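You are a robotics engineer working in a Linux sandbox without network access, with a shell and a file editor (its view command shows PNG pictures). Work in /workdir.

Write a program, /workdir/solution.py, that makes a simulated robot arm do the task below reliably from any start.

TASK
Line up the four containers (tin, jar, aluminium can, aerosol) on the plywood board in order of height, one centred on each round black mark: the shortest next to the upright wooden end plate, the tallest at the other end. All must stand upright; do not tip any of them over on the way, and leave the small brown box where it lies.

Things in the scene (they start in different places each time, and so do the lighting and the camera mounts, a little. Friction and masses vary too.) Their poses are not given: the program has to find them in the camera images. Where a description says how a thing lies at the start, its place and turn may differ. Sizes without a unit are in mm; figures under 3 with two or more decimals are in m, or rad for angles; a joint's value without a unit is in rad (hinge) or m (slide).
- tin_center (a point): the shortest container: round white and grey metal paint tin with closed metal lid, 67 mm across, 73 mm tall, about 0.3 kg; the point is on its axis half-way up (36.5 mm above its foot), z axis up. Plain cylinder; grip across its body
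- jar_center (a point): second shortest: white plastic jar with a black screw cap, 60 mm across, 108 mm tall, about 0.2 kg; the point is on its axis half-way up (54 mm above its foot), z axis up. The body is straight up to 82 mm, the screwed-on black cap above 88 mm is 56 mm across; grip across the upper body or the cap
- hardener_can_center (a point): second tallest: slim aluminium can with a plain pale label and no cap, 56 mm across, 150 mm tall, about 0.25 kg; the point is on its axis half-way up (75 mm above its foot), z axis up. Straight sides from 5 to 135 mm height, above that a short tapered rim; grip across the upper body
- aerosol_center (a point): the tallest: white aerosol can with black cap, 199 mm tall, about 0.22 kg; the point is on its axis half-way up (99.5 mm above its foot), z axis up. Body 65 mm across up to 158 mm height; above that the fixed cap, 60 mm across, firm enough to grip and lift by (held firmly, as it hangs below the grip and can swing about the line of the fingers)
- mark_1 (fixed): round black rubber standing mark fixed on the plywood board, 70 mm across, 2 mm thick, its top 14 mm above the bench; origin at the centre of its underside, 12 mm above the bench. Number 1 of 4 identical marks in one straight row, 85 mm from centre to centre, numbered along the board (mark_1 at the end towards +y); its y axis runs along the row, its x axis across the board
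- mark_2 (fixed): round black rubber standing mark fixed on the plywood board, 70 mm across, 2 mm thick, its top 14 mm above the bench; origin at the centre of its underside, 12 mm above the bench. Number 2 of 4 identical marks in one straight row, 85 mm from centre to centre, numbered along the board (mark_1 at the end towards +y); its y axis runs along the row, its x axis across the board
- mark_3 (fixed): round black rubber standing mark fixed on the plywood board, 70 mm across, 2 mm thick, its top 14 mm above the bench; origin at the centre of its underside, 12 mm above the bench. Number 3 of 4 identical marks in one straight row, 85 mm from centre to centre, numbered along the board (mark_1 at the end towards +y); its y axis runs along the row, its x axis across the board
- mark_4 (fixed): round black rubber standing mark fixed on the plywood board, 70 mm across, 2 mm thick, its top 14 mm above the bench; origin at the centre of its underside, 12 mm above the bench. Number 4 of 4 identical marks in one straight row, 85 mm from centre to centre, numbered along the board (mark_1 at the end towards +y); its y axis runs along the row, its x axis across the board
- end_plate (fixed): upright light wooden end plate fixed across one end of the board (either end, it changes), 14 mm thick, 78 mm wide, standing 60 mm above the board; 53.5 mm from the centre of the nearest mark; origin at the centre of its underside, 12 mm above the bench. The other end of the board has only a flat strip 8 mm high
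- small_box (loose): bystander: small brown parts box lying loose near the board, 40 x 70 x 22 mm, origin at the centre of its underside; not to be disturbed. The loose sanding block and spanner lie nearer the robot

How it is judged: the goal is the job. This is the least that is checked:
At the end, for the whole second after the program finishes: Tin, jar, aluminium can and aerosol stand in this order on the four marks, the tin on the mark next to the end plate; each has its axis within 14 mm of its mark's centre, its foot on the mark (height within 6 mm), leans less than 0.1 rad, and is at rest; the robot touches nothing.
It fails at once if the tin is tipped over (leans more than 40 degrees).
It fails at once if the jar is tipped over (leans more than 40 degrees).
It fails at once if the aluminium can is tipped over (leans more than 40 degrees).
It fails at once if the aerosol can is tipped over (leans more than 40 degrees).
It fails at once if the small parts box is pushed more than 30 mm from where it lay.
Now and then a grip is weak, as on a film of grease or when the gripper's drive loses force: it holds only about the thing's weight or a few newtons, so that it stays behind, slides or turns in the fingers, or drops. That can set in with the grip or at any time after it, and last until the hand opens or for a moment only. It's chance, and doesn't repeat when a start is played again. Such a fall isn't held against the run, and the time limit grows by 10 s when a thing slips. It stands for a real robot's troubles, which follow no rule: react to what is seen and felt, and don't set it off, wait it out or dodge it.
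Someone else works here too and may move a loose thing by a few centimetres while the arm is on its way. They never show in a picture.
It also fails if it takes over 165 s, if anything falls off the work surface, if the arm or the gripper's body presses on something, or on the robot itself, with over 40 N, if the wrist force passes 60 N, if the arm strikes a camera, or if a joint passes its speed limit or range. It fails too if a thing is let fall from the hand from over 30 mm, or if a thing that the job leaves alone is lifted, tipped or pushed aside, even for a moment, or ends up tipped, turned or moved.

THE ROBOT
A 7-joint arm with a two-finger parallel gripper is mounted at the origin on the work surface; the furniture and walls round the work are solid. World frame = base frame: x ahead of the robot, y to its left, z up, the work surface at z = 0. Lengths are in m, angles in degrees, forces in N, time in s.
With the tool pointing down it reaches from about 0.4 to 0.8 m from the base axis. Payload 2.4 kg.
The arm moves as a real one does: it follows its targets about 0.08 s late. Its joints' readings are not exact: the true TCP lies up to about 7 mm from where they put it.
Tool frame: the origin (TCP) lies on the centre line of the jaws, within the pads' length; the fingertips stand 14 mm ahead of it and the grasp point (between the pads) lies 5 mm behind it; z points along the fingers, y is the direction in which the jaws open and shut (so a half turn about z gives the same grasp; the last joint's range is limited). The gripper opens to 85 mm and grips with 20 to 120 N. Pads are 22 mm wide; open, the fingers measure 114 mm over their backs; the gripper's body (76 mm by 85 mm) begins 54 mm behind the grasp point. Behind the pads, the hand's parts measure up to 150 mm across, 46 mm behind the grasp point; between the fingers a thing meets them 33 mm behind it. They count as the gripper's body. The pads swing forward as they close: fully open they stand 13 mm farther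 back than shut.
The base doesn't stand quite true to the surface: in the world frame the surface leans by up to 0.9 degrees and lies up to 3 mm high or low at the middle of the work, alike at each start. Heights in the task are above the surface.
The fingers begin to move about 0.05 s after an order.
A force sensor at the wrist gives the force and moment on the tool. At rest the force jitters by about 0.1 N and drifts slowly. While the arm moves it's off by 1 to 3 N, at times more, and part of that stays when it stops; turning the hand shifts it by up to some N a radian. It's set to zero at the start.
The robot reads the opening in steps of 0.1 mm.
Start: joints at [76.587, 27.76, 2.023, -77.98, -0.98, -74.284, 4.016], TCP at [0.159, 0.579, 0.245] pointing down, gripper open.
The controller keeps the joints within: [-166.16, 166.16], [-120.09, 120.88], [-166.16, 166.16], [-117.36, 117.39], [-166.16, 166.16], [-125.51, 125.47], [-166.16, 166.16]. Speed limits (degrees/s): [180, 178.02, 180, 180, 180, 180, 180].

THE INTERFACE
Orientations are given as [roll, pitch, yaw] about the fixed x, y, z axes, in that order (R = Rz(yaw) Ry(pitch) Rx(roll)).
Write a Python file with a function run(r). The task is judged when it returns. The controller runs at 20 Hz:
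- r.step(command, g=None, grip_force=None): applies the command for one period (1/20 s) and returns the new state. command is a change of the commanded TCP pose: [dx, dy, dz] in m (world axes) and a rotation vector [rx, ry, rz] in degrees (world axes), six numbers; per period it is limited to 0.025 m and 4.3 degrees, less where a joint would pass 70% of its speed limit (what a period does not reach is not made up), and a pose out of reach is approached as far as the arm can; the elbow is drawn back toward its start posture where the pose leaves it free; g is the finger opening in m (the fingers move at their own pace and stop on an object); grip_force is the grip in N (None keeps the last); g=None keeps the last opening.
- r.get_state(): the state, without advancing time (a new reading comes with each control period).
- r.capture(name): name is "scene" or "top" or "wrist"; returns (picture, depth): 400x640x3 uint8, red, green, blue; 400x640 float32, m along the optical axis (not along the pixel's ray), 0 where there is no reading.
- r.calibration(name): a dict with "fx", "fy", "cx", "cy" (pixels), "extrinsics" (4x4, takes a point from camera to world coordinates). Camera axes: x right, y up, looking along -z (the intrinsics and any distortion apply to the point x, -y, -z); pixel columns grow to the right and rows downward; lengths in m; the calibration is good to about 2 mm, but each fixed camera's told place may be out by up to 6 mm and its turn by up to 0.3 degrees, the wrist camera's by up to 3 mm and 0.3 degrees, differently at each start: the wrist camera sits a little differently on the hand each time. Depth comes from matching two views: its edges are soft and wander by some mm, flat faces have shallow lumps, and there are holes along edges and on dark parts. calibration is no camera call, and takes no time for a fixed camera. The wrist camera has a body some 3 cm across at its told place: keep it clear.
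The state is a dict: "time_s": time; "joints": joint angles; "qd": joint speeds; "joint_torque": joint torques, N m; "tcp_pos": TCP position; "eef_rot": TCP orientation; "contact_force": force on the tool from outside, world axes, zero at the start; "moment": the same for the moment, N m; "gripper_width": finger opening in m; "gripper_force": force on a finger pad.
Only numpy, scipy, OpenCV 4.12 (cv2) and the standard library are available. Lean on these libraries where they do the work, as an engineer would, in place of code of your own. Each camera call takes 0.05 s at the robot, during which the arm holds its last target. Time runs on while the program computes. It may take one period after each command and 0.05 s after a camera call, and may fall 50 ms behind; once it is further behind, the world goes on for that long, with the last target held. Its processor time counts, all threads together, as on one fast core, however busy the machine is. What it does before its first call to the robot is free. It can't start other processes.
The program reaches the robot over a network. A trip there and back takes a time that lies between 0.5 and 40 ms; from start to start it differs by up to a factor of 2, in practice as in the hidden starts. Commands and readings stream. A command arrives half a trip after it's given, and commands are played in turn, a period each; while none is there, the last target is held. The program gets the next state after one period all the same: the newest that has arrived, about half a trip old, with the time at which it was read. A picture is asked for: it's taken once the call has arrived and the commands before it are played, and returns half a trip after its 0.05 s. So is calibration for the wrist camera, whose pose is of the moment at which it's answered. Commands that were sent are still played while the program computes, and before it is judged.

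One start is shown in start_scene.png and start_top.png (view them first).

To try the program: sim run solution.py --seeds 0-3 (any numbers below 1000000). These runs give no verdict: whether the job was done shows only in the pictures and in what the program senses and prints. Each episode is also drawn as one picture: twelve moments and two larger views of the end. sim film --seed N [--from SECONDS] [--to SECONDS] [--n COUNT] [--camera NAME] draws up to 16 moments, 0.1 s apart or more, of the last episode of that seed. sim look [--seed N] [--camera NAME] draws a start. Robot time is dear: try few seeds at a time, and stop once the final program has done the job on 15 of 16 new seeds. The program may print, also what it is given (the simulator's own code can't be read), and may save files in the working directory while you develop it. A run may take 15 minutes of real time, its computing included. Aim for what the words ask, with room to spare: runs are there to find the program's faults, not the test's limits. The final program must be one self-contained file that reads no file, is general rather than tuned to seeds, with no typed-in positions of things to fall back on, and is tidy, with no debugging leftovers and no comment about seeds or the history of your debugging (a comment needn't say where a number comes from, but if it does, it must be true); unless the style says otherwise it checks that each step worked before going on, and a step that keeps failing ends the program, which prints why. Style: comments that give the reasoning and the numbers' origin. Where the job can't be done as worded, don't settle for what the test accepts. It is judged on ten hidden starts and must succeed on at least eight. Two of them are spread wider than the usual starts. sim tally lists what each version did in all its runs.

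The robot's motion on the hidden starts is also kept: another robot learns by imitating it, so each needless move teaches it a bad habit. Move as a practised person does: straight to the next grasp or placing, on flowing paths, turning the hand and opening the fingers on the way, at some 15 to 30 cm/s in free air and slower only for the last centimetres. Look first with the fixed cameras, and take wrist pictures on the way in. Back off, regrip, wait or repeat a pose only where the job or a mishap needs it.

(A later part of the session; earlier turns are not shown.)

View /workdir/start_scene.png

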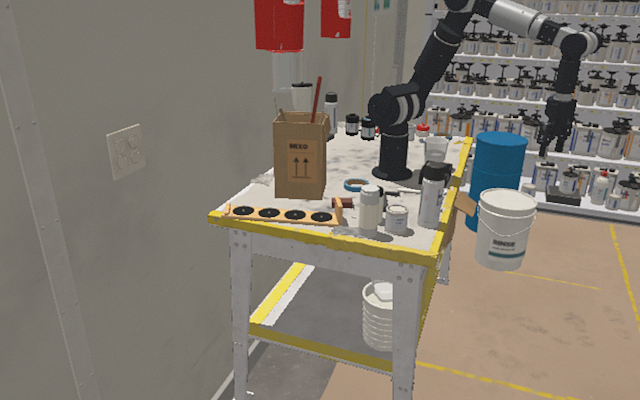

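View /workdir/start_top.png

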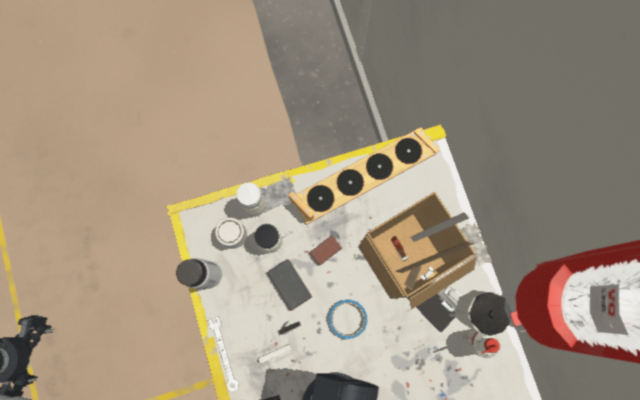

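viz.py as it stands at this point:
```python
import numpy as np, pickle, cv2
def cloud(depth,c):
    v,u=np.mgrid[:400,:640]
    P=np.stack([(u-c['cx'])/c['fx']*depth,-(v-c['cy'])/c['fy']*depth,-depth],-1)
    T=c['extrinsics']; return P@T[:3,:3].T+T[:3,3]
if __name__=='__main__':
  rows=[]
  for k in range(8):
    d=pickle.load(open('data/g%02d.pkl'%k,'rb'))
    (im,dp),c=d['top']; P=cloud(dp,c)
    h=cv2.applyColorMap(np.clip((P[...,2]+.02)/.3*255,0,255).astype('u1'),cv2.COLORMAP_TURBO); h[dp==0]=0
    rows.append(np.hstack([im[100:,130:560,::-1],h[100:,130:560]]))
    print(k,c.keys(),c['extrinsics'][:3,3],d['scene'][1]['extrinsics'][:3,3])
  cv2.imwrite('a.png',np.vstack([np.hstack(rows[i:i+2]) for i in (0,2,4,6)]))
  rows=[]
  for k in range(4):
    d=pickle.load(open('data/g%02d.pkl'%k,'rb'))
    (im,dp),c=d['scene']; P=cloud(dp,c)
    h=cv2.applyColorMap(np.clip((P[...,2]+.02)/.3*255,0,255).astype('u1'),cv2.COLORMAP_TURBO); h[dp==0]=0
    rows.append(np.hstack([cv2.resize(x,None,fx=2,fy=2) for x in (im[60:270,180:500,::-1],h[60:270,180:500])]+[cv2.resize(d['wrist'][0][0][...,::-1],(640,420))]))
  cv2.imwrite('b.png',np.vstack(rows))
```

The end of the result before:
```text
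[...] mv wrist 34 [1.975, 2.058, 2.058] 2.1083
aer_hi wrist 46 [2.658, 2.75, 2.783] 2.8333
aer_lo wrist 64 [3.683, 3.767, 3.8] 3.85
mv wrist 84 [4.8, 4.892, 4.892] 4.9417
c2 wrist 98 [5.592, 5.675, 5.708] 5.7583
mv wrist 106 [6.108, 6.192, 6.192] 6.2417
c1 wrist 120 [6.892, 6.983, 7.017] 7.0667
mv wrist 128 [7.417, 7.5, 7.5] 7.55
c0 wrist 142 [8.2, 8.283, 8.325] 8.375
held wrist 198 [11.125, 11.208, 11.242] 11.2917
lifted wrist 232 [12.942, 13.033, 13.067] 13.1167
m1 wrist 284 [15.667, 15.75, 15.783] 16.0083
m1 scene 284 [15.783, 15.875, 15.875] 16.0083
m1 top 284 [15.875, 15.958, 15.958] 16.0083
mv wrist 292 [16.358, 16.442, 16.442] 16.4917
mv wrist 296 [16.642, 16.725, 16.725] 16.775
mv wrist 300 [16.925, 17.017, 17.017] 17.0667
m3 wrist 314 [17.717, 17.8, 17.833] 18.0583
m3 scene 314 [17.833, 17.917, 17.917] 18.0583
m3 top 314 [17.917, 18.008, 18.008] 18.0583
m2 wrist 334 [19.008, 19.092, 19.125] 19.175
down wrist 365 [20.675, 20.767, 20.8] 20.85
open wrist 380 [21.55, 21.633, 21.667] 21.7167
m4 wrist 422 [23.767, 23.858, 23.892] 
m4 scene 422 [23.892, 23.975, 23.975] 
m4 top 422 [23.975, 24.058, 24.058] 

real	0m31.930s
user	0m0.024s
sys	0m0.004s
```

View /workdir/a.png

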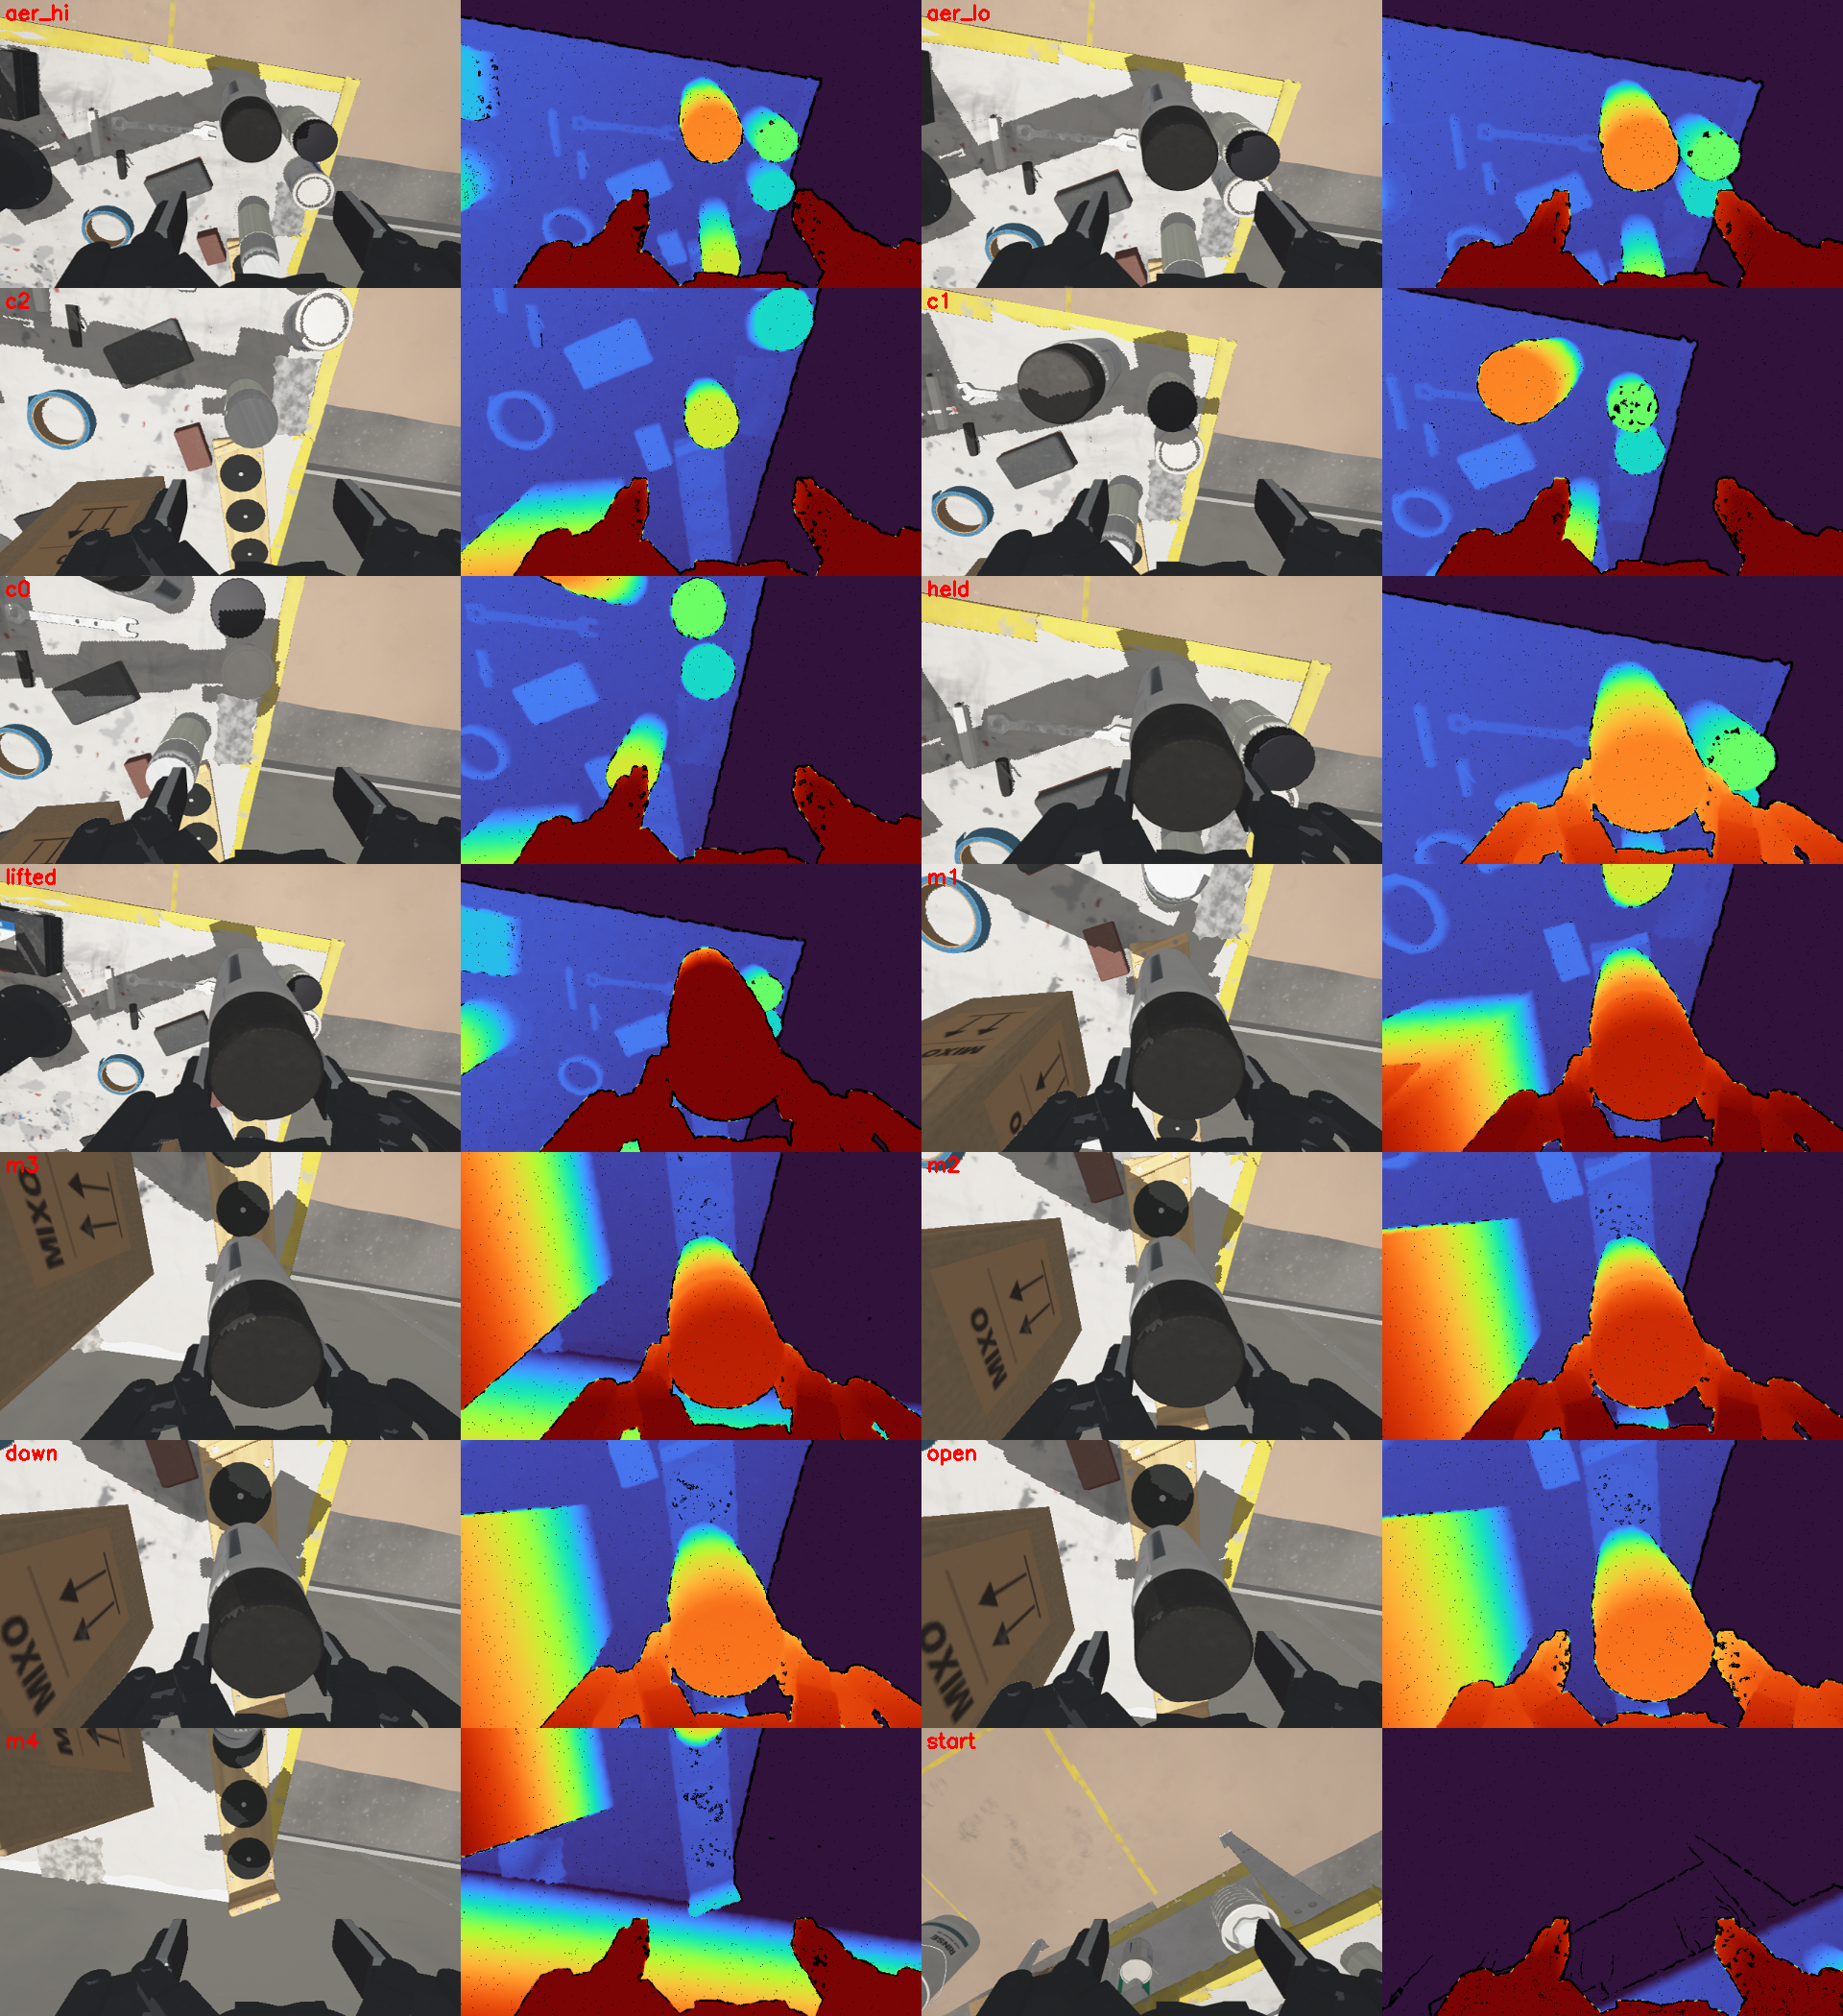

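```bash
cd /workdir; cat > v4.py <<'E'
from viz import *
from scipy.spatial.transform import Rotation as Rot
np.set_printoptions(precision=4,suppress=True,linewidth=200)
log,pics=pickle.load(open('ex.pkl','rb'))
for i in list(range(26,40))+list(range(170,235,1))+list(range(280,290))+list(range(340,385)):
    c,s=log[i]; print(i,round(s['time_s'],3),c,((s['tcp_pos']-c[:3])*1e3).round(1),s['contact_force'].round(1),s['moment'].round(2),round(s['gripper_width'],4),round(s['gripper_force'],1))
print(log[-1][1])
for p in pics:
    if p['n']=='wrist' and p['cal']:
        s=p['s2'];T=np.eye(4);T[:3,:3]=Rot.from_euler('xyz',s['eef_rot'],degrees=True).as_matrix();T[:3,3]=s['tcp_pos']
        X=np.linalg.inv(T)@p['cal']['extrinsics']; print(p['tag'],X[:3,3],Rot.from_matrix(X[:3,:3]).as_euler('xyz',degrees=True))
cv2.imwrite('a.png',np.vstack([np.hstack([p['pic'][0][...,::-1] for p in pics if p['n']==n and p['tag']!='start']) for n in('scene','top')]))
E
python3 v4.py
```

View /workdir/a.png

```text
26 1.542 [  0.2914   0.3543   0.2864 104.9882] [-12.1  21.6  -2.7] [-0.3 -1.4 -0.8] [-0.   -0.02  0.01] 0.0854 0.0
27 1.592 [  0.2971   0.3447   0.2882 106.2877] [-11.6  20.8  -2.6] [-0.5 -1.   0.8] [-0.01  0.01 -0.03] 0.0854 0.0
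28 1.642 [  0.3026   0.3355   0.2899 107.5267] [-11.1  19.9  -2.4] [-0.6 -0.1  0.1] [-0.01  0.01  0.01] 0.0854 0.0
29 1.692 [  0.3077   0.3269   0.2914 108.6977] [-10.5  18.9  -2.3] [1.  0.5 0.7] [ 0.   -0.01 -0.  ] 0.0854 0.0
30 1.825 [  0.3125   0.3188   0.2929 109.793 ] [-3.7  7.7 -0.1] [ 0.7 -1.7  0.3] [-0.1  -0.05  0.  ] 0.0854 0.0
31 1.875 [  0.3169   0.3113   0.2943 110.8052] [-7.1 13.5 -1.2] [-0.6  1.  -0.8] [ 0.08  0.05 -0.01] 0.0854 0.0
32 1.925 [  0.3209   0.3045   0.2956 111.7266] [-8.7 16.1 -1.9] [-0.6  0.7 -0.7] [ 0.06  0.05 -0.01] 0.0854 0.0
33 1.975 [  0.3245   0.2984   0.2967 112.5497] [-8.4 15.3 -2. ] [-0.2 -0.2  0. ] [ 0.02  0.02 -0.01] 0.0854 0.0
34 2.108 [  0.3277   0.2931   0.2976 113.2669] [-2.5  5.5 -0.1] [-0.  -1.   0.3] [-0.08 -0.05  0.02] 0.0854 0.0
35 2.158 [  0.3303   0.2886   0.2985 113.8706] [-4.4  8.7 -0.7] [-0.9  0.7 -0.2] [0.05 0.04 0.  ] 0.0854 0.0
36 2.208 [  0.3324   0.285    0.2991 114.3534] [-5.1  9.6 -1. ] [-0.6  0.7 -0.4] [0.04 0.03 0.  ] 0.0854 0.0
37 2.258 [  0.334    0.2824   0.2996 114.7076] [-4.3  8.1 -0.9] [ 0.3  0.2 -0.5] [ 0.01 -0.01  0.01] 0.0854 0.0
38 2.308 [  0.335    0.2808   0.2999 114.9256] [-2.9  5.8 -0.5] [ 0.4 -0.3 -0.3] [-0.01 -0.01  0.01] 0.0854 0.0
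39 2.358 [  0.3353   0.2802   0.3    115.    ] [-1.4  3.3 -0.1] [ 0.1 -0.  -0.2] [-0.03  0.    0.  ] 0.0854 0.0
170 9.775 [  0.3353   0.2802   0.1856 115.    ] [ 0.5 -1.  11.3] [-0.4  0.2 -0. ] [-0.01 -0.   -0.  ] 0.0854 0.0
171 9.825 [  0.3353   0.2802   0.1815 115.    ] [ 0.4 -1.1  9. ] [-0.3 -0.2 -0.3] [ 0.   -0.    0.01] 0.0854 0.0
172 9.875 [  0.3353   0.2802   0.1789 115.    ] [ 0.2 -1.1  6.2] [-0.2 -0.2 -0.5] [ 0.01 -0.01  0.01] 0.0854 0.0
173 9.925 [  0.3353   0.2802   0.178  115.    ] [ 0.1 -1.1  3. ] [ 0.1 -0.2 -0.3] [0.01 0.01 0.01] 0.0854 0.0
174 9.975 [  0.3353   0.2802   0.178  115.    ] [ 0.  -1.   0.4] [-0.3 -0.1 -1. ] [ 0.   -0.01  0.01] 0.0854 0.0
175 10.025 [  0.3353   0.2802   0.178  115.    ] [ 0.  -0.9 -0.6] [-0.4  0.1 -0.6] [-0.   -0.   -0.01] 0.0854 0.0
176 10.075 [  0.3353   0.2802   0.178  115.    ] [ 0.1 -0.7 -0.6] [-0.1  0.2 -0. ] [0.01 0.01 0.01] 0.0854 0.0
177 10.125 [  0.3353   0.2802   0.178  115.    ] [-0.  -0.6 -0.6] [-0.2  0.1 -0.1] [-0.   -0.01  0.01] 0.0854 0.0
178 10.175 [  0.3353   0.2802   0.178  115.    ] [-0.2 -0.6 -0.6] [-0.3  0.  -0.1] [-0.    0.02  0.  ] 0.0854 0.0
179 10.225 [  0.3353   0.2802   0.178  115.    ] [-0.3 -0.6 -0.6] [-0.1  0.1 -0.1] [0.01 0.   0.01] 0.084 0.0
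180 10.275 [  0.3353   0.2802   0.178  115.    ] [-0.4 -0.6 -0.6] [-0.2 -0.1 -0.2] [0.   0.02 0.01] 0.0777 0.0
181 10.325 [  0.3353   0.2802   0.178  115.    ] [-0.4 -0.6 -0.5] [-0.5 -0.1 -0.3] [-0.    0.01  0.01] 0.0709 0.0
182 10.375 [  0.3353   0.2802   0.178  115.    ] [-0.3 -0.5 -0.4] [-0.6 -0.3  1.1] [ 0.09 -0.24 -0.01] 0.0639 1.0
183 10.425 [  0.3353   0.2802   0.178  115.    ] [-0.  -0.2 -0. ] [-3.  -1.7 26.1] [0.08 0.49 0.03] 0.0567 30.1
184 10.475 [  0.3353   0.2802   0.178  115.    ] [0.4 0.2 0.5] [-0.3 -0.3 -1.6] [-0.08 -0.01  0.03] 0.0558 53.0
185 10.525 [  0.3353   0.2802   0.178  115.    ] [0.3 0.2 0.5] [-0.1  0.1 -1.2] [ 0.   -0.13  0.  ] 0.0558 53.2
186 10.575 [  0.3353   0.2802   0.178  115.    ] [0.3 0.2 0.5] [-0.2  0.2 -1.8] [ 0.03 -0.07 -0.01] 0.0558 53.2
187 10.625 [  0.3353   0.2802   0.178  115.    ] [0.2 0.2 0.5] [-0.1  0.1 -1.5] [-0.   -0.08 -0.02] 0.0558 53.1
188 10.675 [  0.3353   0.2802   0.178  115.    ] [0.2 0.1 0.5] [0.  0.3 1.3] [ 0.08 -0.13 -0.01] 0.0558 53.5
189 10.725 [  0.3353   0.2802   0.178  115.    ] [0.2 0.1 0.5] [0.1 0.4 1.9] [ 0.12 -0.12  0.01] 0.0558 53.5
190 10.775 [  0.3353   0.2802   0.178  115.    ] [0.2 0.1 0.5] [-0.2  0.3  2.3] [ 0.05 -0.06 -0.02] 0.0558 53.5
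191 10.825 [  0.3353   0.2802   0.178  115.    ] [0.2 0.1 0.4] [-0.4  0.1  3.5] [ 0.03  0.04 -0.01] 0.0558 53.7
192 10.875 [  0.3353   0.2802   0.178  115.    ] [0.3 0.1 0.4] [-0.5  0.   4.2] [0.02 0.1  0.02] 0.0558 53.8
193 10.925 [  0.3353   0.2802   0.178  115.    ] [0.3 0.2 0.4] [-0.7  0.   5.1] [-0.03  0.18 -0.01] 0.0558 53.8
194 10.975 [  0.3353   0.2802   0.178  115.    ] [0.3 0.2 0.4] [-0.7 -0.1  5.7] [-0.04  0.21  0.01] 0.0558 53.9
195 11.025 [  0.3353   0.2802   0.178  115.    ] [0.3 0.2 0.4] [-0.9 -0.1  5.8] [-0.05  0.25  0.01] 0.0558 53.9
196 11.075 [  0.3353   0.2802   0.178  115.    ] [0.3 0.2 0.4] [-0.9 -0.1  5.8] [-0.07  0.26  0.01] 0.0558 53.9
197 11.125 [  0.3353   0.2802   0.178  115.    ] [0.3 0.2 0.4] [-0.8 -0.1  5.9] [-0.08  0.24  0.02] 0.0558 53.9
198 11.292 [  0.3353   0.2802   0.1789 115.    ] [ 0.3  0.2 -0.5] [-1.  -0.1  6. ] [-0.07  0.26  0.  ] 0.0558 53.9
199 11.342 [  0.3353   0.2802   0.1816 115.    ] [ 0.3  0.2 -3.1] [-0.6 -0.   2.9] [-0.03  0.12  0.  ] 0.0558 53.6
200 11.392 [  0.3353   0.2802   0.1858 115.    ] [ 0.  -0.  -7.2] [-0.2  0.1 -3.4] [ 0.01 -0.02  0.01] 0.0558 53.2
201 11.442 [  0.3353   0.2802   0.1915 115.    ] [ -0.7  -0.7 -11.5] [-0.7  0.1 -3.8] [-0.06 -0.    0.01] 0.0558 53.2
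202 11.492 [  0.3353   0.2802   0.1984 115.    ] [ -1.1  -0.9 -14.8] [-0.9 -0.3 -3.8] [-0.05  0.02 -0.02] 0.0558 53.2
203 11.542 [  0.3353   0.2802   0.2064 115.    ] [ -1.   -0.7 -17.1] [-0.6  0.2 -3.2] [-0.04 -0.01  0.01] 0.0558 53.2
204 11.592 [  0.3353   0.2802   0.2154 115.    ] [ -0.9  -0.2 -18.7] [-0.3  0.1 -3.3] [ 0.   -0.01  0.  ] 0.0558 53.2
205 11.642 [  0.3353   0.2802   0.2252 115.    ] [ -0.8   0.1 -20.2] [ 0.2 -0.4 -3.2] [-0.03 -0.02  0.01] 0.0558 53.3
206 11.692 [  0.3353   0.2802   0.2356 115.    ] [ -0.7   0.1 -21.5] [-0.1  0.5 -3. ] [-0.02 -0.02  0.  ] 0.0558 53.2
207 11.742 [  0.3353   0.2802   0.2465 115.    ] [ -0.7   0.2 -22.5] [-0.   0.7 -3.6] [-0.03 -0.   -0.  ] 0.0558 53.2
208 11.792 [  0.3353   0.2802   0.2577 115.    ] [ -0.7   0.2 -23.3] [-1.1  0.3 -3.3] [-0.04 -0.01  0.01] 0.0558 53.2
209 11.842 [  0.3353   0.2802   0.269  115.    ] [ -0.6   0.2 -23.7] [-0.2  0.6 -3.6] [-0.02 -0.    0.02] 0.0558 53.2
210 11.892 [  0.3353   0.2802   0.2803 115.    ] [ -0.4   0.1 -23.8] [ 0.7  0.2 -2.7] [-0.03 -0.01  0.01] 0.0558 53.2
211 11.942 [  0.3353   0.2802   0.2915 115.    ] [ -0.3  -0.  -23.6] [ 0.2  0.7 -2.9] [-0.03 -0.    0.01] 0.0558 53.2
212 11.992 [  0.3353   0.2802   0.3024 115.    ] [ -0.2  -0.1 -23. ] [-0.1  0.7 -3.4] [-0.04 -0.01 -0.  ] 0.0558 53.2
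213 12.042 [  0.3353   0.2802   0.3128 115.    ] [ -0.1  -0.2 -22.1] [-0.1 -0.2 -3. ] [-0.05 -0.03 -0.  ] 0.0558 53.2
214 12.092 [  0.3353   0.2802   0.3226 115.    ] [ -0.2  -0.1 -20.9] [-0.   0.1 -2.7] [-0.03 -0.01  0.  ] 0.0558 53.2
215 12.142 [  0.3353   0.2802   0.3316 115.    ] [ -0.3   0.1 -19.4] [ 0.1  0.  -1.9] [-0.03  0.   -0.01] 0.0558 53.2
216 12.192 [  0.3353   0.2802   0.3396 115.    ] [ -0.3   0.3 -17.6] [-0.5 -0.3 -2. ] [-0.01  0.02 -0.01] 0.0558 53.2
217 12.242 [  0.3353   0.2802   0.3465 115.    ] [ -0.3   0.4 -15.5] [-0.4  0.1 -1.7] [-0.02 -0.01  0.  ] 0.0558 53.2
218 12.292 [  0.3353   0.2802   0.3522 115.    ] [ -0.2   0.4 -13. ] [-0.7  0.2 -1.6] [-0.03  0.   -0.01] 0.0558 53.2
219 12.342 [  0.3353   0.2802   0.3564 115.    ] [ -0.2   0.5 -10.2] [-0.4 -0.2 -2. ] [-0.02 -0.   -0.01] 0.0558 53.2
220 12.392 [  0.3353   0.2802   0.3591 115.    ] [-0.1  0.5 -7.2] [-0.3  0.7 -1.9] [-0.02 -0.   -0.01] 0.0558 53.2
221 12.442 [  0.3353   0.2802   0.36   115.    ] [-0.   0.5 -3.8] [-0.1 -0.  -2.2] [-0.02 -0.01 -0.  ] 0.0558 53.2
222 12.492 [  0.3353   0.2802   0.36   115.    ] [ 0.   0.5 -1.1] [ 0.   0.1 -2. ] [-0.01 -0.02  0.02] 0.0558 53.2
223 12.542 [  0.3353   0.2802   0.36   115.    ] [ 0.   0.5 -0. ] [-0.2  0.3 -2.1] [-0.03 -0.02  0.01] 0.0558 53.2
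224 12.592 [  0.3353   0.2802   0.36   115.    ] [-0.1  0.3  0. ] [-0.4  0.2 -3.1] [-0.03  0.01 -0.01] 0.0558 53.2
225 12.642 [  0.3353   0.2802   0.36   115.    ] [-0.1  0.2  0. ] [-0.1  0.  -2.9] [-0.02  0.01  0.01] 0.0558 53.2
226 12.692 [  0.3353   0.2802   0.36   115.    ] [-0.   0.2  0. ] [-0.3  0.2 -2.8] [-0.04 -0.01  0.01] 0.0558 53.2
227 12.742 [  0.3353   0.2802   0.36   115.    ] [0.  0.1 0. ] [-0.3  0.1 -2.8] [-0.03 -0.02  0.01] 0.0558 53.2
228 12.792 [  0.3353   0.2802   0.36   115.    ] [0.1 0.1 0. ] [-0.3  0.1 -2.7] [-0.02 -0.01 -0.01] 0.0558 53.2
229 12.842 [  0.3353   0.2802   0.36   115.    ] [0.1 0.  0. ] [-0.3  0.2 -2.8] [-0.04  0.    0.01] 0.0558 53.2
230 12.892 [  0.3353   0.2802   0.36   115.    ] [0.1 0.  0. ] [-0.3  0.  -2.8] [-0.04  0.    0.01] 0.0558 53.2
231 12.942 [  0.3353   0.2802   0.36   115.    ] [0.1 0.  0. ] [-0.2  0.2 -2.8] [-0.04 -0.01  0.01] 0.0558 53.2
232 13.117 [  0.3358   0.2793   0.36   115.    ] [-0.4  0.9  0. ] [-0.5  0.2 -2.8] [-0.03  0.    0.  ] 0.0558 53.2
233 13.167 [  0.3372   0.2767   0.36   115.    ] [-1.8  3.5  0. ] [-0.5  0.3 -2.7] [-0.    0.01 -0.02] 0.0558 53.2
234 13.217 [  0.3396   0.2724   0.36   115.    ] [-3.8  7.3  0. ] [-0.8  0.5 -2.8] [0.02 0.04 0.01] 0.0558 53.2
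280 15.517 [  0.49   0.     0.23 115.  ] [-0.5  0.8 -0.4] [ 0.3  0.1 -2.5] [ 0.   -0.06 -0.01] 0.0558 53.2
281 15.567 [  0.49   0.     0.23 115.  ] [-0.1  0.9 -0.4] [-0.2  0.2 -2.6] [ 0.   -0.01 -0.01] 0.0558 53.2
282 15.617 [  0.49   0.     0.23 115.  ] [ 0.2  0.7 -0.2] [-0.1  0.2 -2.5] [-0.02 -0.01 -0.  ] 0.0558 53.2
283 15.667 [  0.49   0.     0.23 115.  ] [0.5 0.5 0.1] [ 0.2  0.2 -2.3] [-0.02 -0.02  0.  ] 0.0558 53.2
284 16.008 [  0.4904  -0.0008   0.23   115.    ] [-0.2  0.9  0.1] [-0.   0.1 -2.5] [-0.02 -0.01  0.  ] 0.0558 53.2
285 16.058 [  0.4916  -0.003    0.23   115.    ] [-1.4  2.9  0.1] [-0.4  0.3 -2.7] [0.01 0.   0.  ] 0.0558 53.3
286 16.108 [  0.4934  -0.0064   0.23   115.    ] [-3.1  5.6  0.1] [-0.5  0.6 -3. ] [ 0.02 -0.02  0.  ] 0.0558 53.2
287 16.158 [  0.4959  -0.0111   0.23   115.    ] [-5.   8.4  0. ] [-1.  1. -3.] [ 0.05  0.07 -0.01] 0.0558 53.3
288 16.208 [  0.499   -0.0168   0.23   115.    ] [-6.2 10.9  0.2] [-0.3  0.7 -2.5] [0.04 0.05 0.  ] 0.0558 53.2
289 16.258 [  0.5025  -0.0234   0.23   115.    ] [-7.1 12.8  0.4] [-0.4  0.9 -2. ] [0.05 0.04 0.01] 0.0558 53.2
340 19.475 [  0.53    -0.075    0.2095 115.    ] [0.1 0.  3.4] [-0.1 -0.  -2.7] [-0.02  0.01  0.01] 0.0558 53.2
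341 19.525 [  0.53   -0.075   0.208 115.   ] [0.1 0.  3.2] [ 0.3 -0.1 -2.7] [-0.01 -0.02 -0.01] 0.0558 53.2
342 19.575 [  0.53    -0.075    0.2065 115.    ] [ 0.1 -0.   3.1] [-0.   0.1 -2.4] [-0.01 -0.02 -0.01] 0.0558 53.2
343 19.625 [  0.53   -0.075   0.205 115.   ] [ 0.1 -0.   3.1] [-0.2  0.1 -2.5] [-0.04  0.   -0.02] 0.0558 53.2
344 19.675 [  0.53    -0.075    0.2035 115.    ] [ 0.1 -0.   3.1] [-0.1  0.3 -2.4] [-0.02 -0.   -0.01] 0.0558 53.2
345 19.725 [  0.53   -0.075   0.202 115.   ] [ 0.1 -0.   3.1] [-0.1  0.1 -2.3] [-0.03 -0.    0.01] 0.0558 53.2
346 19.775 [  0.53    -0.075    0.2005 115.    ] [ 0.1 -0.   3.1] [-0.1 -0.4 -2.3] [-0.01 -0.01 -0.  ] 0.0558 53.2
347 19.825 [  0.53   -0.075   0.199 115.   ] [ 0.1 -0.   3. ] [ 0.1 -0.3 -2.5] [-0.01 -0.   -0.01] 0.0558 53.2
348 19.875 [  0.53    -0.075    0.1975 115.    ] [ 0.1 -0.   3. ] [-0.   0.3 -2.4] [-0.01 -0.01 -0.  ] 0.0558 53.2
349 19.925 [  0.53   -0.075   0.196 115.   ] [ 0.1 -0.   3. ] [-0.5 -0.  -2.3] [-0.01 -0.    0.03] 0.0558 53.2
350 19.975 [  0.53    -0.075    0.1945 115.    ] [ 0.1 -0.   3. ] [-0.5  0.1 -2.2] [-0.01 -0.    0.  ] 0.0558 53.2
351 20.025 [  0.53   -0.075   0.193 115.   ] [ 0.1 -0.   3. ] [-0.5  0.2 -2.3] [-0.02  0.01  0.  ] 0.0558 53.2
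352 20.075 [  0.53    -0.075    0.1915 115.    ] [ 0.1 -0.   3. ] [-0.3  0.3 -2.7] [-0.02 -0.02 -0.01] 0.0558 53.2
353 20.125 [  0.53   -0.075   0.19  115.   ] [ 0.1 -0.   3. ] [-0.2 -0.  -2.8] [-0.01 -0.   -0.01] 0.0558 53.2
354 20.175 [  0.53    -0.075    0.1885 115.    ] [ 0.1 -0.   3. ] [-0.2 -0.  -2.9] [-0.01 -0.01 -0.  ] 0.0558 53.2
355 20.225 [  0.53   -0.075   0.187 115.   ] [ 0.1 -0.   3. ] [-0.3  0.4 -2.6] [-0.02 -0.01  0.01] 0.0558 53.2
356 20.275 [  0.53    -0.075    0.1855 115.    ] [ 0.1 -0.   3. ] [-0.3  0.1 -2.6] [-0.02 -0.02  0.01] 0.0558 53.2
357 20.325 [  0.53   -0.075   0.184 115.   ] [ 0.1 -0.   3. ] [-0.3  0.3 -2.6] [-0.   -0.02  0.  ] 0.0558 53.2
358 20.375 [  0.53    -0.075    0.1825 115.    ] [ 0.3 -0.2  3.5] [-0.2 -0.2 15.7] [-0.06  0.36 -0.  ] 0.0558 55.2
359 20.425 [  0.53    -0.075    0.1825 115.    ] [ 0.7 -0.7  3.4] [-3.1  0.5 20.2] [0.11 0.98 0.  ] 0.0558 55.6
360 20.475 [  0.53    -0.075    0.1825 115.    ] [ 0.8 -1.   3.4] [-3.7  0.9 24.5] [0.14 1.26 0.  ] 0.0558 56.1
361 20.525 [  0.53    -0.075    0.1825 115.    ] [ 0.9 -1.1  3.4] [-4.   1.1 26. ] [ 0.16  1.36 -0.02] 0.0558 56.2
362 20.575 [  0.53    -0.075    0.1825 115.    ] [ 0.9 -1.1  3.4] [-4.3  1.  26.9] [ 0.15  1.44 -0.  ] 0.0558 56.3
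363 20.625 [  0.53    -0.075    0.1825 115.    ] [ 1.  -1.1  3.4] [-4.5  1.1 27.9] [ 0.15  1.5  -0.01] 0.0558 56.4
364 20.675 [  0.53    -0.075    0.1825 115.    ] [ 1.  -1.2  3.4] [-4.7  1.1 29. ] [ 0.16  1.56 -0.02] 0.0558 56.5
365 20.85 [  0.53    -0.075    0.1825 115.    ] [ 1.1 -1.2  3.4] [-4.8  1.  28.3] [0.14 1.57 0.02] 0.0558 56.4
366 20.9 [  0.53    -0.075    0.1825 115.    ] [ 1.  -1.2  3.1] [-3.9  0.6 10. ] [0.05 0.77 0.01] 0.0573 9.1
367 20.95 [  0.53    -0.075    0.1825 115.    ] [ 1.2 -0.9  1.8] [0.7 0.  0.5] [ 0.   -0.06  0.01] 0.0641 0.0
368 21.0 [  0.53    -0.075    0.1825 115.    ] [ 0.5 -0.5  0.7] [-0.4  0.4 -0.2] [0.02 0.01 0.01] 0.0711 0.0
369 21.05 [  0.53    -0.075    0.1825 115.    ] [ 0.2 -0.3  0.2] [-0.3  0.1 -0.3] [0.01 0.   0.02] 0.0778 0.0
370 21.1 [  0.53    -0.075    0.1825 115.    ] [ 0.2 -0.2  0.1] [-0.3  0.1  0.2] [0.01 0.01 0.01] 0.084 0.0
371 21.15 [  0.53    -0.075    0.1825 115.    ] [ 0.2 -0.2  0. ] [-0.2  0.1 -0.1] [ 0.02  0.01 -0.  ] 0.085 0.0
372 21.2 [  0.53    -0.075    0.1825 115.    ] [ 0.3 -0.1  0. ] [-0.1  0.1 -0.1] [-0.    0.02  0.01] 0.085 0.0
373 21.25 [  0.53    -0.075    0.1825 115.    ] [ 0.3 -0.1 -0. ] [-0.2  0.  -0. ] [ 0.01 -0.01  0.  ] 0.085 0.0
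374 21.3 [  0.53    -0.075    0.1825 115.    ] [ 0.3  0.  -0.1] [-0.2  0.  -0. ] [ 0.01 -0.02  0.01] 0.085 0.0
375 21.35 [  0.53    -0.075    0.1825 115.    ] [ 0.2  0.1 -0.2] [-0.3  0.1 -0.2] [0.01 0.   0.02] 0.085 0.0
376 21.4 [  0.53    -0.075    0.1825 115.    ] [ 0.1  0.2 -0.4] [-0.2 -0.   0.1] [ 0.02 -0.01 -0.01] 0.085 0.0
377 21.45 [  0.53    -0.075    0.1825 115.    ] [ 0.1  0.2 -0.4] [-0.2  0.1 -0.1] [ 0.01 -0.    0.  ] 0.085 0.0
378 21.5 [  0.53    -0.075    0.1825 115.    ] [ 0.1  0.1 -0.5] [-0.1  0.1 -0. ] [ 0.01 -0.01  0.01] 0.085 0.0
379 21.55 [  0.53    -0.075    0.1825 115.    ] [ 0.1  0.1 -0.5] [-0.2  0.1 -0.1] [0.   0.01 0.  ] 0.085 0.0
380 21.717 [  0.53    -0.075    0.1834 115.    ] [ 0.1  0.1 -1.5] [-0.1 -0.   0. ] [ 0.01  0.01 -0.01] 0.085 0.0
381 21.767 [  0.53    -0.075    0.1859 115.    ] [ 0.1  0.  -3.9] [-0.   0.1 -0.1] [ 0.01 -0.01  0.  ] 0.085 0.0
382 21.817 [  0.53    -0.075    0.1899 115.    ] [-0.4 -0.  -7.2] [ 0.1 -0.  -0.2] [ 0.   -0.03  0.01] 0.085 0.0
383 21.867 [  0.53   -0.075   0.195 115.   ] [ -1.4   0.1 -10.6] [-0.1 -0.1 -0.9] [-0.01  0.01 -0.  ] 0.085 0.0
384 21.917 [  0.53    -0.075    0.2011 115.    ] [ -1.7   0.2 -13. ] [-0.5  0.4 -0.9] [ 0.01  0.01 -0.  ] 0.085 0.0
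{'time_s': 23.7667, 'joints': array([ -15.5351,   31.6999,    0.4075,  -68.389 ,   -0.2137,  -79.8825, -130.1742]), 'qd': array([-0.2162, -0.959 ,  1.493 , -0.6676, -0.7944, -0.0091,  0.6384]), 'joint_torque': array([ -3.1789, -41.2071,   0.4293,  11.7294,  -1.3899,  -0.3527,   0.129 ]), 'tcp_pos': array([ 0.6007, -0.1998,  0.27  ]), 'eef_rot': array([179.9752,   0.0161, 115.0582]), 'contact_force': array([-0.1895,  0.1724, -0.1285]), 'moment': array([ 0.0366,  0.003 , -0.0094]), 'gripper_force': 0.0, 'gripper_width': 0.08496799999999999}
start [ 0.0799 -0.0146 -0.1283] [161.7276  -0.0264  89.9923]
aer_hi [ 0.0799 -0.0146 -0.1283] [161.7275  -0.0263  89.9924]
aer_lo [ 0.0799 -0.0146 -0.1283] [161.7274  -0.0266  89.9924]
c2 [ 0.0799 -0.0146 -0.1283] [161.7274  -0.0264  89.9922]
c1 [ 0.0799 -0.0146 -0.1283] [161.7276  -0.0265  89.9924]
c0 [ 0.0799 -0.0146 -0.1283] [161.7275  -0.0264  89.9924]
held [ 0.0799 -0.0146 -0.1283] [161.7276  -0.0261  89.9925]
lifted [ 0.0799 -0.0146 -0.1283] [161.7275  -0.0263  89.9923]
m1 [ 0.0799 -0.0146 -0.1283] [161.7274  -0.026   89.9924]
m3 [ 0.0799 -0.0146 -0.1283] [161.7275  -0.0263  89.9922]
m2 [ 0.0799 -0.0146 -0.1283] [161.7275  -0.0264  89.9925]
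down [ 0.0799 -0.0146 -0.1283] [161.7275  -0.0262  89.9922]
open [ 0.0799 -0.0146 -0.1283] [161.7276  -0.0264  89.9923]
m4 [ 0.0799 -0.0146 -0.1283] [161.7275  -0.0263  89.9923]
```

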